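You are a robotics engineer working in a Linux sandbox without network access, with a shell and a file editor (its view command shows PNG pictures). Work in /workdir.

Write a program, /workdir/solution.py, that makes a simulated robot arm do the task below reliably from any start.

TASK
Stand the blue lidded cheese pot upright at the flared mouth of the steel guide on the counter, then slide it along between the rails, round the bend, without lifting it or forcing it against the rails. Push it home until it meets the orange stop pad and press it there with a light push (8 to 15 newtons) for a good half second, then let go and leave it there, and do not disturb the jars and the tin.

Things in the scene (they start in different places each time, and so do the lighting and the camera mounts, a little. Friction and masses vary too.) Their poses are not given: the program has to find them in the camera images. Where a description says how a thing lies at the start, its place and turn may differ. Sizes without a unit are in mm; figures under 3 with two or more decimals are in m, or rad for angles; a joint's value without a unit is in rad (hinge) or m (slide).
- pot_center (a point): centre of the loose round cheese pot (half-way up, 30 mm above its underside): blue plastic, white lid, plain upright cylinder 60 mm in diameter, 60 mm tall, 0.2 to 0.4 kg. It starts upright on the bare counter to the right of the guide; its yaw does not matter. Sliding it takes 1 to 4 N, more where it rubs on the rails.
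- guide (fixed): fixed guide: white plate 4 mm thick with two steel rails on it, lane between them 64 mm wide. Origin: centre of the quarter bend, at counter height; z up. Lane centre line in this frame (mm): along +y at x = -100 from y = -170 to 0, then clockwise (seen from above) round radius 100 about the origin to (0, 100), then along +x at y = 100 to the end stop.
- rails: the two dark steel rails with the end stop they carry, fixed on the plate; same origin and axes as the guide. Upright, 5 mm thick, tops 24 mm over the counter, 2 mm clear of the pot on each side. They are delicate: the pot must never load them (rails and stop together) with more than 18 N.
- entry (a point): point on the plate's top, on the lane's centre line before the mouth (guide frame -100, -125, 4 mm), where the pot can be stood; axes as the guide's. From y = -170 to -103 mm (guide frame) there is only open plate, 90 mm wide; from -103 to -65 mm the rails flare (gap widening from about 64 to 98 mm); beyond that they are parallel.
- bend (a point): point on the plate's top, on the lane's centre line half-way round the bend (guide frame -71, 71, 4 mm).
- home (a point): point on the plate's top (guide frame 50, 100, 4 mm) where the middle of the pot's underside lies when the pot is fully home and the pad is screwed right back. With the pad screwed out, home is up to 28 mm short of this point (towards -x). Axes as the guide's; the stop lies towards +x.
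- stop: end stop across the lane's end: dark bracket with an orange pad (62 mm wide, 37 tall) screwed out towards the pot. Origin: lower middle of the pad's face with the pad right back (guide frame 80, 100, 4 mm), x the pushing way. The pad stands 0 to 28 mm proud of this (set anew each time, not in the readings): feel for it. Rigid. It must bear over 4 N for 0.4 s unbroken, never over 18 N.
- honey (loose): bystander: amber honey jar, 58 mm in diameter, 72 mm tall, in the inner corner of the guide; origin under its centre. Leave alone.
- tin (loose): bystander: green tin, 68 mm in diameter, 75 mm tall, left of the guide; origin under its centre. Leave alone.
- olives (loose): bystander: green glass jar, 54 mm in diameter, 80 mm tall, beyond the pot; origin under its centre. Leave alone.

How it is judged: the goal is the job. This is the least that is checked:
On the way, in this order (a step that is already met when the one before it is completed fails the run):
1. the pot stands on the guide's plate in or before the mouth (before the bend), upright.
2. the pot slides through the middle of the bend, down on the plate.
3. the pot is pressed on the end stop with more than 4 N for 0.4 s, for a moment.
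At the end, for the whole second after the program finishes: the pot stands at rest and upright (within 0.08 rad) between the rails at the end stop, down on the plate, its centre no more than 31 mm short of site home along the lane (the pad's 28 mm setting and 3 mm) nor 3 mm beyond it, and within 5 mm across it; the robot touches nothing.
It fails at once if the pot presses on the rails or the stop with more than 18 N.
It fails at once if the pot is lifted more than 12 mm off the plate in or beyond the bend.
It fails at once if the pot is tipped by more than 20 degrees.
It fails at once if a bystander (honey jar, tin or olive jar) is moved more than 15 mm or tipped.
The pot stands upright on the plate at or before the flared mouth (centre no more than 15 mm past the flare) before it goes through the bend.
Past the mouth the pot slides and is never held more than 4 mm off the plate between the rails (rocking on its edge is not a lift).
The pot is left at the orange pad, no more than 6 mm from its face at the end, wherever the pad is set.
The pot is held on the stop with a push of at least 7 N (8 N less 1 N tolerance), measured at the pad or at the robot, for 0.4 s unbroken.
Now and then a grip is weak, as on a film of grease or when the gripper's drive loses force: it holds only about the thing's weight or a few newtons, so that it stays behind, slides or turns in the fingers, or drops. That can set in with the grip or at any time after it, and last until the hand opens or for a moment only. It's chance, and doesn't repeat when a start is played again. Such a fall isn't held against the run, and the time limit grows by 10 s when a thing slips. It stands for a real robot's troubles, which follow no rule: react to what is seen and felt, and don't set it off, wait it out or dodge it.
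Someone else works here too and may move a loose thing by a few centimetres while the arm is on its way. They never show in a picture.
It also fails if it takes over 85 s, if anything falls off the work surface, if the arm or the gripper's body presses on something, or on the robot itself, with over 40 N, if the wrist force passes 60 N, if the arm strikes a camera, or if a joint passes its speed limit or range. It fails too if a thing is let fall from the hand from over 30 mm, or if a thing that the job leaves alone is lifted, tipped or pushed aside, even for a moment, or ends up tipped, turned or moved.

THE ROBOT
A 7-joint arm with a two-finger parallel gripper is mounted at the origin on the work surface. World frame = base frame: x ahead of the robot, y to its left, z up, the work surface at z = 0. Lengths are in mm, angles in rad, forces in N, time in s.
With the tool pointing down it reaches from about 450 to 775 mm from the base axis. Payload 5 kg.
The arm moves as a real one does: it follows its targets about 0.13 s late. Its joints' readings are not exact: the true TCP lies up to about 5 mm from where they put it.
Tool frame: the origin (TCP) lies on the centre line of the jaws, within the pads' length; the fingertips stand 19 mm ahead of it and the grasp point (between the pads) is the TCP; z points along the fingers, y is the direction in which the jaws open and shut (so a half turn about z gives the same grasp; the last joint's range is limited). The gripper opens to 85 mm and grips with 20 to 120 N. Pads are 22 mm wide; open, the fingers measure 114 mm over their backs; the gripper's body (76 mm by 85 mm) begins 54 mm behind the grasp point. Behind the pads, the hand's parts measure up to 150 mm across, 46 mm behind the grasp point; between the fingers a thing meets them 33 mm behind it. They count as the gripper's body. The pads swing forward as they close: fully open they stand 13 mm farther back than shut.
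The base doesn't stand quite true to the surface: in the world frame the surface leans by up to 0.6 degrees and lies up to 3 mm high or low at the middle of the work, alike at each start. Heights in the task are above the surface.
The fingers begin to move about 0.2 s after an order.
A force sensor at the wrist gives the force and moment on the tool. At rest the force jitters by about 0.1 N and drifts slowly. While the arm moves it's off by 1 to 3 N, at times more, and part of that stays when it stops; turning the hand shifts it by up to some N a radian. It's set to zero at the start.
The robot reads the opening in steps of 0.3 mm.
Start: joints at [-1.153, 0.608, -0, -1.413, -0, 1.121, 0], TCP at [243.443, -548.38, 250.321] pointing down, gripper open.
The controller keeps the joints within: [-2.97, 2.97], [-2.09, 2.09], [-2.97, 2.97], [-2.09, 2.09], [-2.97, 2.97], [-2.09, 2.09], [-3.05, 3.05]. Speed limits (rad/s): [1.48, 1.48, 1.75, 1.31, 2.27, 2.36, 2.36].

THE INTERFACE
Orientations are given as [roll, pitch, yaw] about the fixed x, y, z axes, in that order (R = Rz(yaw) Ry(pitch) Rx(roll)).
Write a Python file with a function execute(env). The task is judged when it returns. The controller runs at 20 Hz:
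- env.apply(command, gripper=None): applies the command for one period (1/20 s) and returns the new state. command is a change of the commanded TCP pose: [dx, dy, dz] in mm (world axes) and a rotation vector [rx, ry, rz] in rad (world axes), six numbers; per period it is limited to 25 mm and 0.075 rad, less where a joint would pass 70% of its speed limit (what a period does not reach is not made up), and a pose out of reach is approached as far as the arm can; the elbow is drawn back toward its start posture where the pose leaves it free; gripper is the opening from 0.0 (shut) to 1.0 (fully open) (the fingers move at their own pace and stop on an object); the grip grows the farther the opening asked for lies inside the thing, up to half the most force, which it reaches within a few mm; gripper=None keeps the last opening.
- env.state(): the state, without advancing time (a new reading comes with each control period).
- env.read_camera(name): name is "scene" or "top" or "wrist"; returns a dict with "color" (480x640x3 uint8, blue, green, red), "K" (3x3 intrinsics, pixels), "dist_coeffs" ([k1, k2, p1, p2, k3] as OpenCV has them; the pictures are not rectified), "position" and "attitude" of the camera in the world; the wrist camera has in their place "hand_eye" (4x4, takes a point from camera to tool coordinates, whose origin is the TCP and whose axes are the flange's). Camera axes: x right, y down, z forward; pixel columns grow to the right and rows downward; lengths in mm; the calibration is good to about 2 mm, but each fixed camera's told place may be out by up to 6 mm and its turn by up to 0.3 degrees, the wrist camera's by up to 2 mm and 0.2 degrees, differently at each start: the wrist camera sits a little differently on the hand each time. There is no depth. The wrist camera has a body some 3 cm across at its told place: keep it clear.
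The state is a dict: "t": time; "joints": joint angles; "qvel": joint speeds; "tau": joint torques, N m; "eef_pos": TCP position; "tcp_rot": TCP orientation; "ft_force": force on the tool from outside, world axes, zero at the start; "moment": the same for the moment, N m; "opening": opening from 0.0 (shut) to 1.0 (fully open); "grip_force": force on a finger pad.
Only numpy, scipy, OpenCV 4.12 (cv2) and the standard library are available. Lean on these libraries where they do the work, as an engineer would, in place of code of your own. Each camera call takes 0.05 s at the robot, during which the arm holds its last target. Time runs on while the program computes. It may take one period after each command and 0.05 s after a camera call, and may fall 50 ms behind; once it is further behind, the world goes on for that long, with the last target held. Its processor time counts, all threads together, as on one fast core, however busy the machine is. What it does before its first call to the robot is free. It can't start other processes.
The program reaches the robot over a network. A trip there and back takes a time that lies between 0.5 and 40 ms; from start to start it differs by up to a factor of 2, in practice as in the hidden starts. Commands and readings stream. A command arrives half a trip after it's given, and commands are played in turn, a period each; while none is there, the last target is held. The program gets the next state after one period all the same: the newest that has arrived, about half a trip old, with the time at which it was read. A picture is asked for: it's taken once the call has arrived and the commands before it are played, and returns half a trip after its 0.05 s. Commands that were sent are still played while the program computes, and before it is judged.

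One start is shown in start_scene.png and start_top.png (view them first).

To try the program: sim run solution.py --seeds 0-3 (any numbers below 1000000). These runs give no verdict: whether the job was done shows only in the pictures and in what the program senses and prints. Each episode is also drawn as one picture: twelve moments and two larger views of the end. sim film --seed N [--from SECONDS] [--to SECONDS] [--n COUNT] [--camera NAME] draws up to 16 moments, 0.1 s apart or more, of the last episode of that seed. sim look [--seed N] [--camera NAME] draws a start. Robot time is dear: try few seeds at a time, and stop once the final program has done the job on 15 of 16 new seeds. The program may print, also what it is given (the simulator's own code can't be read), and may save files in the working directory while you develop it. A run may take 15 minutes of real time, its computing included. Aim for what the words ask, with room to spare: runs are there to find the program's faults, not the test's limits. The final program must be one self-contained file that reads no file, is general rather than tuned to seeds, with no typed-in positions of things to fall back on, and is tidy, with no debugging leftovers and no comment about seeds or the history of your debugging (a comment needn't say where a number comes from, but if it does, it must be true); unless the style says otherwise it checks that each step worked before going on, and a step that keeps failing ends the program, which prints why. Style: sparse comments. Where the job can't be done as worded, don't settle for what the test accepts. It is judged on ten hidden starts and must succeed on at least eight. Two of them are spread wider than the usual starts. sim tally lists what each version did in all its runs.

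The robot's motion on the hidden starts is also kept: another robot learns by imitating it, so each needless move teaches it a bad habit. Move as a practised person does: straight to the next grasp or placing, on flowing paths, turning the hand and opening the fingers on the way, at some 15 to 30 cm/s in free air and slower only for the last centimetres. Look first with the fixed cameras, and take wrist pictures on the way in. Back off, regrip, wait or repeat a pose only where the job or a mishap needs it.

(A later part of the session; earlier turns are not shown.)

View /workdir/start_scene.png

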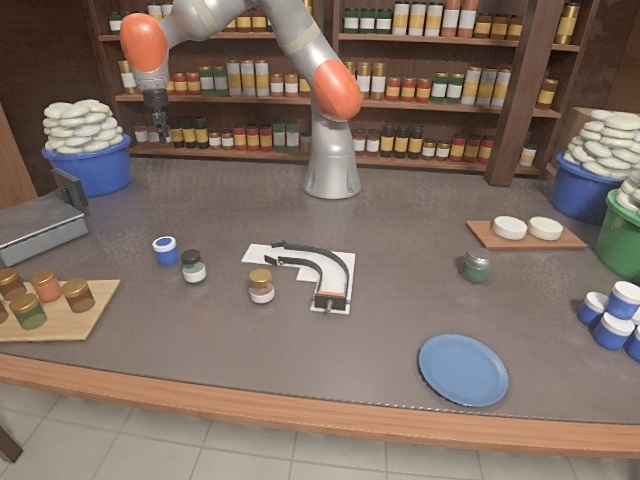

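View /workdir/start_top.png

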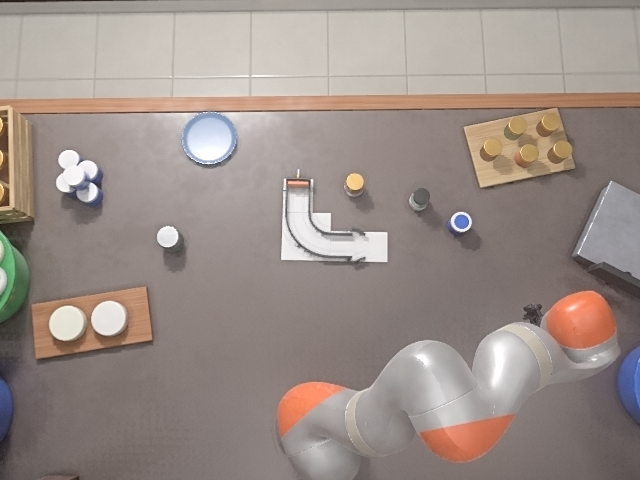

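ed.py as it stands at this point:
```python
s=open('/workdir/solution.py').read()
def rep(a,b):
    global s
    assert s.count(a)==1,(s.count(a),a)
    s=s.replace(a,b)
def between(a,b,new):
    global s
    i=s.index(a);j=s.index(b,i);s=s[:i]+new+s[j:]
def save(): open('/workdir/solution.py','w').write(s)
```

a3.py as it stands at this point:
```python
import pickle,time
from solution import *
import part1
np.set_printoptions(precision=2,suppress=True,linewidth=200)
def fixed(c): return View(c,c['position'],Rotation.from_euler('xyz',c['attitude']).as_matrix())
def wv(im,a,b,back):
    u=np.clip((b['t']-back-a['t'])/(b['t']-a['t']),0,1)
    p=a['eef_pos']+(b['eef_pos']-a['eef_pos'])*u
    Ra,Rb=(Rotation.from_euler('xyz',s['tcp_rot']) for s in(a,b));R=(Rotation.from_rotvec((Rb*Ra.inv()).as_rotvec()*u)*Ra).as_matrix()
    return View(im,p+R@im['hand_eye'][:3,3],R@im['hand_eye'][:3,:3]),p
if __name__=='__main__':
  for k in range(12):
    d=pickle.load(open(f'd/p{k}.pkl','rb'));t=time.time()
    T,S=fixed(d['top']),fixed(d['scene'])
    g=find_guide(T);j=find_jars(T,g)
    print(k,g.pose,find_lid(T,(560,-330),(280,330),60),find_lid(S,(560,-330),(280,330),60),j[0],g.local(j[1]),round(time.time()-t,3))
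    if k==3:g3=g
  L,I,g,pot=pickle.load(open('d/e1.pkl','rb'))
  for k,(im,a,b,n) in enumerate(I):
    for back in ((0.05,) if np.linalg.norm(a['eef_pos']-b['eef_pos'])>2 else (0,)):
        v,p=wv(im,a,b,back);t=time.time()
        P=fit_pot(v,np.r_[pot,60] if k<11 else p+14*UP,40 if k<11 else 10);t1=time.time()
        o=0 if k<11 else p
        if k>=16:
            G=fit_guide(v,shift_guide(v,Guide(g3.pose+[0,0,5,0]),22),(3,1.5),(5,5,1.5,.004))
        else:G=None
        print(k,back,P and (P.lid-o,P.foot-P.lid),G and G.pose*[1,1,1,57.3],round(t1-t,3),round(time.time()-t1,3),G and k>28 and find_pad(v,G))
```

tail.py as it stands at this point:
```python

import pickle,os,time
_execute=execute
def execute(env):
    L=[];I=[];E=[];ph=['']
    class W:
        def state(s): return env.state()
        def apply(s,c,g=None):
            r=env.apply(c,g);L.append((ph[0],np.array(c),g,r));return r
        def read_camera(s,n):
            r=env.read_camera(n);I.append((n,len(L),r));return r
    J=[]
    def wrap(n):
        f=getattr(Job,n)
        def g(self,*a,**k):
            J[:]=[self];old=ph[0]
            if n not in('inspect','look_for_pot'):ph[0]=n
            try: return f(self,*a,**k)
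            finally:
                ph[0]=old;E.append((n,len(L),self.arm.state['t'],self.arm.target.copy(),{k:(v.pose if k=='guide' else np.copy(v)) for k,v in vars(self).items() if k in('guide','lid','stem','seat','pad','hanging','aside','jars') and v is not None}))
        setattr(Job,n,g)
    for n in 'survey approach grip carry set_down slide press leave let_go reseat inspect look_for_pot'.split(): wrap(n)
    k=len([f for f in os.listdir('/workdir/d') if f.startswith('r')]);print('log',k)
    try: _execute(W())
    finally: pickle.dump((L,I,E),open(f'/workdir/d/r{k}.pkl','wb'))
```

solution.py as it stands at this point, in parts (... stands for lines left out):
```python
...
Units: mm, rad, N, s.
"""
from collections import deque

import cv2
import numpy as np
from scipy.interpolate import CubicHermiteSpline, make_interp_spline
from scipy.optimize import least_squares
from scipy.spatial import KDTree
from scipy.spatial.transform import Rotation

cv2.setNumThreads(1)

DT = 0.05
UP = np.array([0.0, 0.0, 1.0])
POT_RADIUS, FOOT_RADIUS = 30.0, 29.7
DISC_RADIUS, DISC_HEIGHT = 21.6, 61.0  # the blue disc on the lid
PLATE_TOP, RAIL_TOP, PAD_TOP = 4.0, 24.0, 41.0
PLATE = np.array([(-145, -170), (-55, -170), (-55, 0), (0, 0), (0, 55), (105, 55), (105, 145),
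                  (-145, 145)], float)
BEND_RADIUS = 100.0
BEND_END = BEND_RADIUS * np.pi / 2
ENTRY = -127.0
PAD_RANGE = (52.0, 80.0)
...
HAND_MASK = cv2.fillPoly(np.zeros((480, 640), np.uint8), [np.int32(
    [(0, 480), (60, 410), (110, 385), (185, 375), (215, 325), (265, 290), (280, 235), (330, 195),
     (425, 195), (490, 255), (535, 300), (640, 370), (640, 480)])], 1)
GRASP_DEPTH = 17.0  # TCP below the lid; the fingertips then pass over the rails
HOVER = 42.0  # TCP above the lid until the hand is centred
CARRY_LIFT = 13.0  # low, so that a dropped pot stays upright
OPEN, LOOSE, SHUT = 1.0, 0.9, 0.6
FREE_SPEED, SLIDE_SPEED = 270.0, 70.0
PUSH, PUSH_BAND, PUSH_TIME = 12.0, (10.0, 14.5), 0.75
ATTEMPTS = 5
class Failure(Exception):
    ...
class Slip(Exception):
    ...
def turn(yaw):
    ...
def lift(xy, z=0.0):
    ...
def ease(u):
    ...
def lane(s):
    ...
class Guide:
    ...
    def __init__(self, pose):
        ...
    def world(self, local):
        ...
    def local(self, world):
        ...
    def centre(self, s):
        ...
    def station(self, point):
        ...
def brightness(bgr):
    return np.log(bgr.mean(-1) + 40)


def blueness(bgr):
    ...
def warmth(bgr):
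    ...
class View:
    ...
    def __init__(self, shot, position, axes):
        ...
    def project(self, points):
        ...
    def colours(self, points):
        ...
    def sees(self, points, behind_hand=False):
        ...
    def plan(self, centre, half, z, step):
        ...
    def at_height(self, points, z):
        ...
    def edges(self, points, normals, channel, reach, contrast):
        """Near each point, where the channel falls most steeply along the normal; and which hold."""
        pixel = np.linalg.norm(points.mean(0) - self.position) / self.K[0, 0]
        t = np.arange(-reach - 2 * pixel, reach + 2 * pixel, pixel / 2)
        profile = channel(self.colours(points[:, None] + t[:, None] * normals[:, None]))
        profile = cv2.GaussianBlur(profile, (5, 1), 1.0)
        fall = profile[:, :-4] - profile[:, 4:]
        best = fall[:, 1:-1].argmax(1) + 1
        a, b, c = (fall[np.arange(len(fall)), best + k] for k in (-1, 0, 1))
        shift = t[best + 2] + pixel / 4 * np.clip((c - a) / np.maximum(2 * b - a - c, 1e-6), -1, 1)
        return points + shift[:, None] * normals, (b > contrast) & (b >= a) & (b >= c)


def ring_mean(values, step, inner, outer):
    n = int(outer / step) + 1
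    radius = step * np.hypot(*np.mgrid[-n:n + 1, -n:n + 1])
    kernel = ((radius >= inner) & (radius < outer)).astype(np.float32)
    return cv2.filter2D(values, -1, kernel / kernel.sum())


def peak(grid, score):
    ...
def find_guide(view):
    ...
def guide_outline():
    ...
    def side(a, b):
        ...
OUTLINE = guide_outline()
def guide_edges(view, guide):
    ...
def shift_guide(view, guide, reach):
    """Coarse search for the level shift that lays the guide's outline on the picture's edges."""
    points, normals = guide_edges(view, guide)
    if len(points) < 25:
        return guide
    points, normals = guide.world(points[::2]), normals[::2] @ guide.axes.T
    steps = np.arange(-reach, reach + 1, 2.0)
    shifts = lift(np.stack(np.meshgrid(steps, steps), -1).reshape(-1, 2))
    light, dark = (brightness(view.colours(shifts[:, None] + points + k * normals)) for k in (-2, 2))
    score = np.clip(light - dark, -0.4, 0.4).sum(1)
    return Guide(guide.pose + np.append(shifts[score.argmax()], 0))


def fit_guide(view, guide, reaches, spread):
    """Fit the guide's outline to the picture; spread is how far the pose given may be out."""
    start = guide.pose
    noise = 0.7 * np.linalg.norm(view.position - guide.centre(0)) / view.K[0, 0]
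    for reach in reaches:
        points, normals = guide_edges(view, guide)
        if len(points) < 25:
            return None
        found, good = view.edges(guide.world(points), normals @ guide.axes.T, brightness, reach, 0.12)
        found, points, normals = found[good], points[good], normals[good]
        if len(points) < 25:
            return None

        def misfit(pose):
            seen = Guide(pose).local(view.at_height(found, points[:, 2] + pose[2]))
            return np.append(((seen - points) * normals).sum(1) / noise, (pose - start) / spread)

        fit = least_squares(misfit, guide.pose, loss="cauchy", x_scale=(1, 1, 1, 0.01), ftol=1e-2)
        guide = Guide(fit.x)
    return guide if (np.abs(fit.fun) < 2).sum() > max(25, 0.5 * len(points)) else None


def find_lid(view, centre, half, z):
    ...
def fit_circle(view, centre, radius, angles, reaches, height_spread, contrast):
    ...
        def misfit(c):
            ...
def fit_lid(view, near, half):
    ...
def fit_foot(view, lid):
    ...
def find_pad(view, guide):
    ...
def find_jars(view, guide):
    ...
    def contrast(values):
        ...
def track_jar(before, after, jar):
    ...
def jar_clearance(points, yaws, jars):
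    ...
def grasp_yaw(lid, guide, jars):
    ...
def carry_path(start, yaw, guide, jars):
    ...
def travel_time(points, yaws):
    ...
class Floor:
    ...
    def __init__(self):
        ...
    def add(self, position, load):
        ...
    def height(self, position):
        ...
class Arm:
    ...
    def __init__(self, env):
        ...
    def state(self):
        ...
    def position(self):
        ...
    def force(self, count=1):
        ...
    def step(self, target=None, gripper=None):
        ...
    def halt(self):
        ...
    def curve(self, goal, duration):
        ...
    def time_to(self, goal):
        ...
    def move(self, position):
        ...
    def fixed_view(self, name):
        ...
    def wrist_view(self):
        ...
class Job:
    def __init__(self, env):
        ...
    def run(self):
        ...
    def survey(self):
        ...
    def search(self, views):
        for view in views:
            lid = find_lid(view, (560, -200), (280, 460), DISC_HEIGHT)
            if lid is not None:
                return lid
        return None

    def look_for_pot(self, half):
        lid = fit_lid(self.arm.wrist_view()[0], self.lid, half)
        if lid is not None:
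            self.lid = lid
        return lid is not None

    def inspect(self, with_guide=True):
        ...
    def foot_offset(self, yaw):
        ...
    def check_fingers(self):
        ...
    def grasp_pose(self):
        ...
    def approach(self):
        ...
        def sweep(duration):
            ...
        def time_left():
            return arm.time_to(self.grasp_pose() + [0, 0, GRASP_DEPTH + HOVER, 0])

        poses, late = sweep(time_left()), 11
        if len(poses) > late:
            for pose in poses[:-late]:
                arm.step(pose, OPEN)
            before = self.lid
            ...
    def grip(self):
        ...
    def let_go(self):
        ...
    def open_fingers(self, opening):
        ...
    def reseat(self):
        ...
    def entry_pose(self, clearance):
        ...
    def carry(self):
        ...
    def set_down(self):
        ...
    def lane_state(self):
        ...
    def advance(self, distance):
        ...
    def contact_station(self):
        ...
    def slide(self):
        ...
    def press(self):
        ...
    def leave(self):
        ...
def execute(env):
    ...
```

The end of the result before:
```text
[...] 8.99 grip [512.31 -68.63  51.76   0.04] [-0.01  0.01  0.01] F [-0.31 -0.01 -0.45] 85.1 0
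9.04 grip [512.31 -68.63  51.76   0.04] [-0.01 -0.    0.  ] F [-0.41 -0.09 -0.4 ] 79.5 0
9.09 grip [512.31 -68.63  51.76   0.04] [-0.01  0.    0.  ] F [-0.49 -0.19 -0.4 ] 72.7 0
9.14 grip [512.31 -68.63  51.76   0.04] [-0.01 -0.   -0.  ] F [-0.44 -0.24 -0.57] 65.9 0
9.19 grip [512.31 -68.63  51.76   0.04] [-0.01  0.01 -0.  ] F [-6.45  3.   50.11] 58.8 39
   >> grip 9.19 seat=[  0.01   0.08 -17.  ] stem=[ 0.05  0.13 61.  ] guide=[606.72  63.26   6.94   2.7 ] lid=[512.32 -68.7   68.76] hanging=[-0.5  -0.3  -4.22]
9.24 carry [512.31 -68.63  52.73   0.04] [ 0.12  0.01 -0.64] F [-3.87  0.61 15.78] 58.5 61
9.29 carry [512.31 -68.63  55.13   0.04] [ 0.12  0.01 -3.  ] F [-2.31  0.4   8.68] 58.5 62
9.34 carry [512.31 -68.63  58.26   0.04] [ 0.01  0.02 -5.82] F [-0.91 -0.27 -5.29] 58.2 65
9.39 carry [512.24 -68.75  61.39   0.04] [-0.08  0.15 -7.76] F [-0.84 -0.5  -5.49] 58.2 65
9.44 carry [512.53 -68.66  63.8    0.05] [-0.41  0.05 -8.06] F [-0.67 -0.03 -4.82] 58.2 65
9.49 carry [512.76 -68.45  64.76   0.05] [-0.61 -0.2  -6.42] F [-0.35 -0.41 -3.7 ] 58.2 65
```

```bash
cd /workdir; cat > a5.py <<'E'
import pickle,sys
from solution import *
import solution as S
np.set_printoptions(precision=2,suppress=True,linewidth=220)
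def views(k):
    L,I,E=pickle.load(open(f'd/r{k}.pkl','rb'))
    W=[i for i in I if i[0]=='wrist'];Ev=[e for e in E if e[0] in('inspect','look_for_pot')]
    for (n,i,im),e in zip(W,Ev):
        if e[0]!='inspect':continue
        s=L[i-1][3];R=Rotation.from_euler('xyz',s['tcp_rot']).as_matrix();p=e[4]['lid']-R@e[4]['seat']
        yield View(im,p+R@im['hand_eye'][:3,3],R@im['hand_eye'][:3,:3]),e
def overlay(v,G):
    pts,n=guide_edges(v,G);f,good=v.edges(G.world(pts),n@G.axes.T,brightness,2.5,.12)
    r=((G.local(f)-pts)*n).sum(1)
    im=cv2.resize(v.image,None,fx=1.5,fy=1.5)
    for p,q,g,x in zip(v.project(G.world(pts))*1.5,v.project(f)*1.5,good,r):
        cv2.circle(im,tuple(p.astype(int)),1,(0,255,0) if g else (0,0,255),-1)
        if g:cv2.line(im,tuple(p.astype(int)),tuple((p+(q-p)*8).astype(int)),(0,255,255))
    return im[:720]
if __name__=='__main__':
    V=list(views(0));G=Guide([606.1,63.2,3.8,np.radians(2.75)])
    cv2.imwrite('a.png',np.vstack([np.hstack([overlay(V[k][0],G) for k in r]) for r in((1,2),(3,3))])[:1440])
E
python3 a5.py
```

View /workdir/a.png

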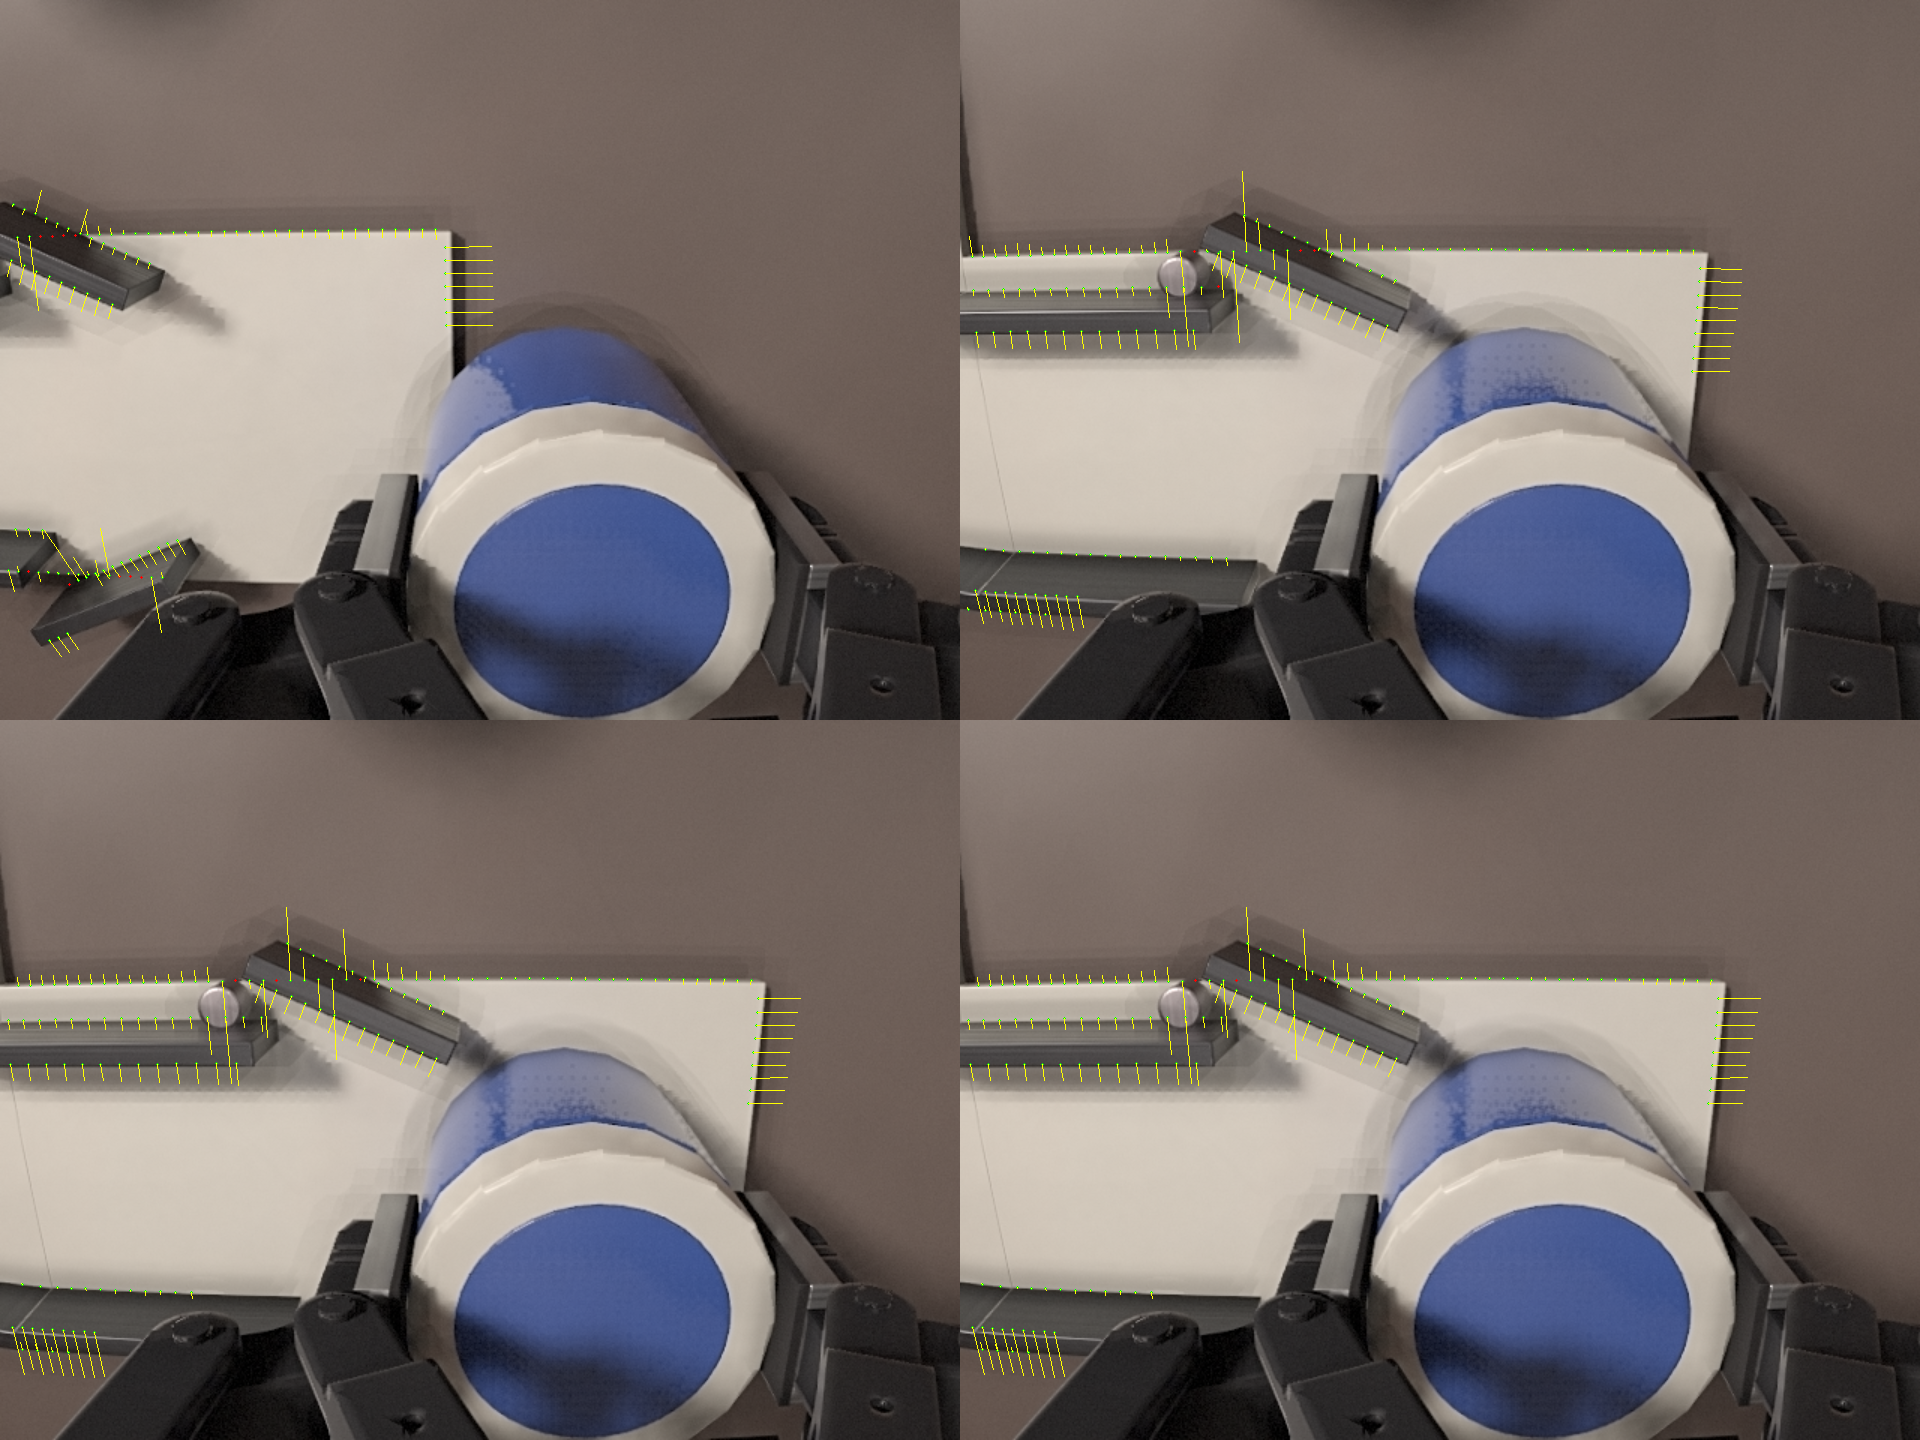

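```bash
cd /workdir; python3 - <<'E'
from ed import *
rep('''    return np.log(bgr.mean(-1) + 40)
''','''    grey = bgr.mean(-1)
    return grey / np.percentile(grey, 90)
''')
between('        pixel = np.linalg.norm(points.mean','def ring_mean','''        pixel = np.linalg.norm(points.mean(0) - self.position) / self.K[0, 0]
        t = np.arange(-reach - 4 * pixel, reach + 4 * pixel, pixel / 2)
        profile = channel(self.colours(points[:, None] + t[:, None] * normals[:, None]))
        fall = -gaussian_filter1d(profile, 1.5, order=1)
        rows, best = np.arange(len(fall)), fall[:, 7:-7].argmax(1) + 7
        a, b, c = (fall[rows, best + k] for k in (-1, 0, 1))
        shift = t[best] + pixel / 4 * np.clip((c - a) / np.maximum(2 * b - a - c, 1e-6), -1, 1)
        drop = profile[rows, best - 6] - profile[rows, best + 6]
        return points + shift[:, None] * normals, (drop > contrast) & (b >= a) & (b >= c)


''')
rep('from scipy.optimize','from scipy.ndimage import gaussian_filter1d\nfrom scipy.optimize')
rep('brightness, reach, 0.12)','brightness, reach, 0.2)')
rep('''    light, dark = (brightness(view.colours(shifts[:, None] + points + k * normals)) for k in (-2, 2))
    score = np.clip(light - dark, -0.4, 0.4).sum(1)''','''    light, dark = brightness(np.array([view.colours(shifts[:, None] + points + k * normals)
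                                       for k in (-2, 2)]))
    score = np.clip(light - dark, -0.35, 0.35).sum(1)''')
save()
E
cat > a6.py <<'E'
from a5 import *
from a3 import wv
L,I,g,pot=pickle.load(open('d/e1.pkl','rb'))
V=[v for v,e in list(views(0))[1:4]]+[wv(*i[:3],.05)[0] for i in I[17:]]
G0=Guide([606.1,63.2,3.8,np.radians(2.75)])
for v in V:
    G=fit_guide(v,G0,(3,1.5),(5,5,3,.004));G2=fit_guide(v,G0,(3,1.5),(5,5,.01,.004))
    print(G0.local(v.position),G.pose*[1,1,1,57.3],G2.pose*[1,1,1,57.3])
cv2.imwrite('a.png',np.vstack([np.hstack([overlay(V[k],G0) for k in r]) for r in((1,6),(12,14))])[:1440])
E
sed -i 's/2.5,.12/2.5,.2/' a5.py; python3 a6.py
```

View /workdir/a.png

```text
[ -33.07 -178.16  180.41] [606.32  62.49   4.53   2.61] [605.9   62.65   3.8    2.74]
[ -29.02 -112.02  176.76] [606.14  63.06   3.95   2.69] [606.07  63.08   3.8    2.71]
[ -27.93 -109.86  170.8 ] [606.13  62.41   3.99   2.69] [606.06  62.74   3.8    2.7 ]
[ -37.3  -232.86  193.76] [605.92  62.09   4.15   2.77] [605.73  62.25   3.8    2.8 ]
[ -34.74 -189.86  193.76] [606.11  62.07   4.01   2.7 ] [605.98  62.13   3.8    2.73]
[ -32.76 -155.81  193.76] [605.98  62.9    4.02   2.72] [605.87  62.93   3.8    2.75]
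[ -31.64 -136.49  193.77] [606.14  63.27   4.09   2.72] [605.98  63.3    3.8    2.77]
[ -31.46 -133.17  193.77] [606.12  63.53   4.05   2.71] [606.    63.63   3.8    2.75]
[ -31.35 -133.22  168.01] [606.18  63.67   3.99   2.68] [606.06  63.72   3.8    2.71]
[ -32.18 -148.15  200.27] [606.16  62.99   4.34   2.68] [605.93  63.     3.8    2.74]
[ -31.53 -118.18  200.27] [606.24  62.85   4.27   2.7 ] [606.05  63.15   3.8    2.75]
[-31.74 -69.51 200.28] [606.21  62.9    4.37   2.75] [606.02  63.     3.8    2.82]
[-31.95 -20.84 200.27] [606.19  63.69   3.42   2.67] [606.32  63.55   3.8    2.61]
[-29.96  27.68 200.27] [606.1  63.4   3.7   2.7] [606.1   63.35   3.8    2.7 ]
[ -9.02  71.08 200.26] [606.1   63.15   4.65   2.78] [605.95  63.13   3.8    2.6 ]
[ 29.79  99.65 200.24] [606.24  63.13   4.79   2.56] [605.98  63.17   3.81   2.52]
[ 77.47 107.26 200.21] [606.31  62.88   4.99   2.68] [606.7   62.97   3.8    2.79]
```

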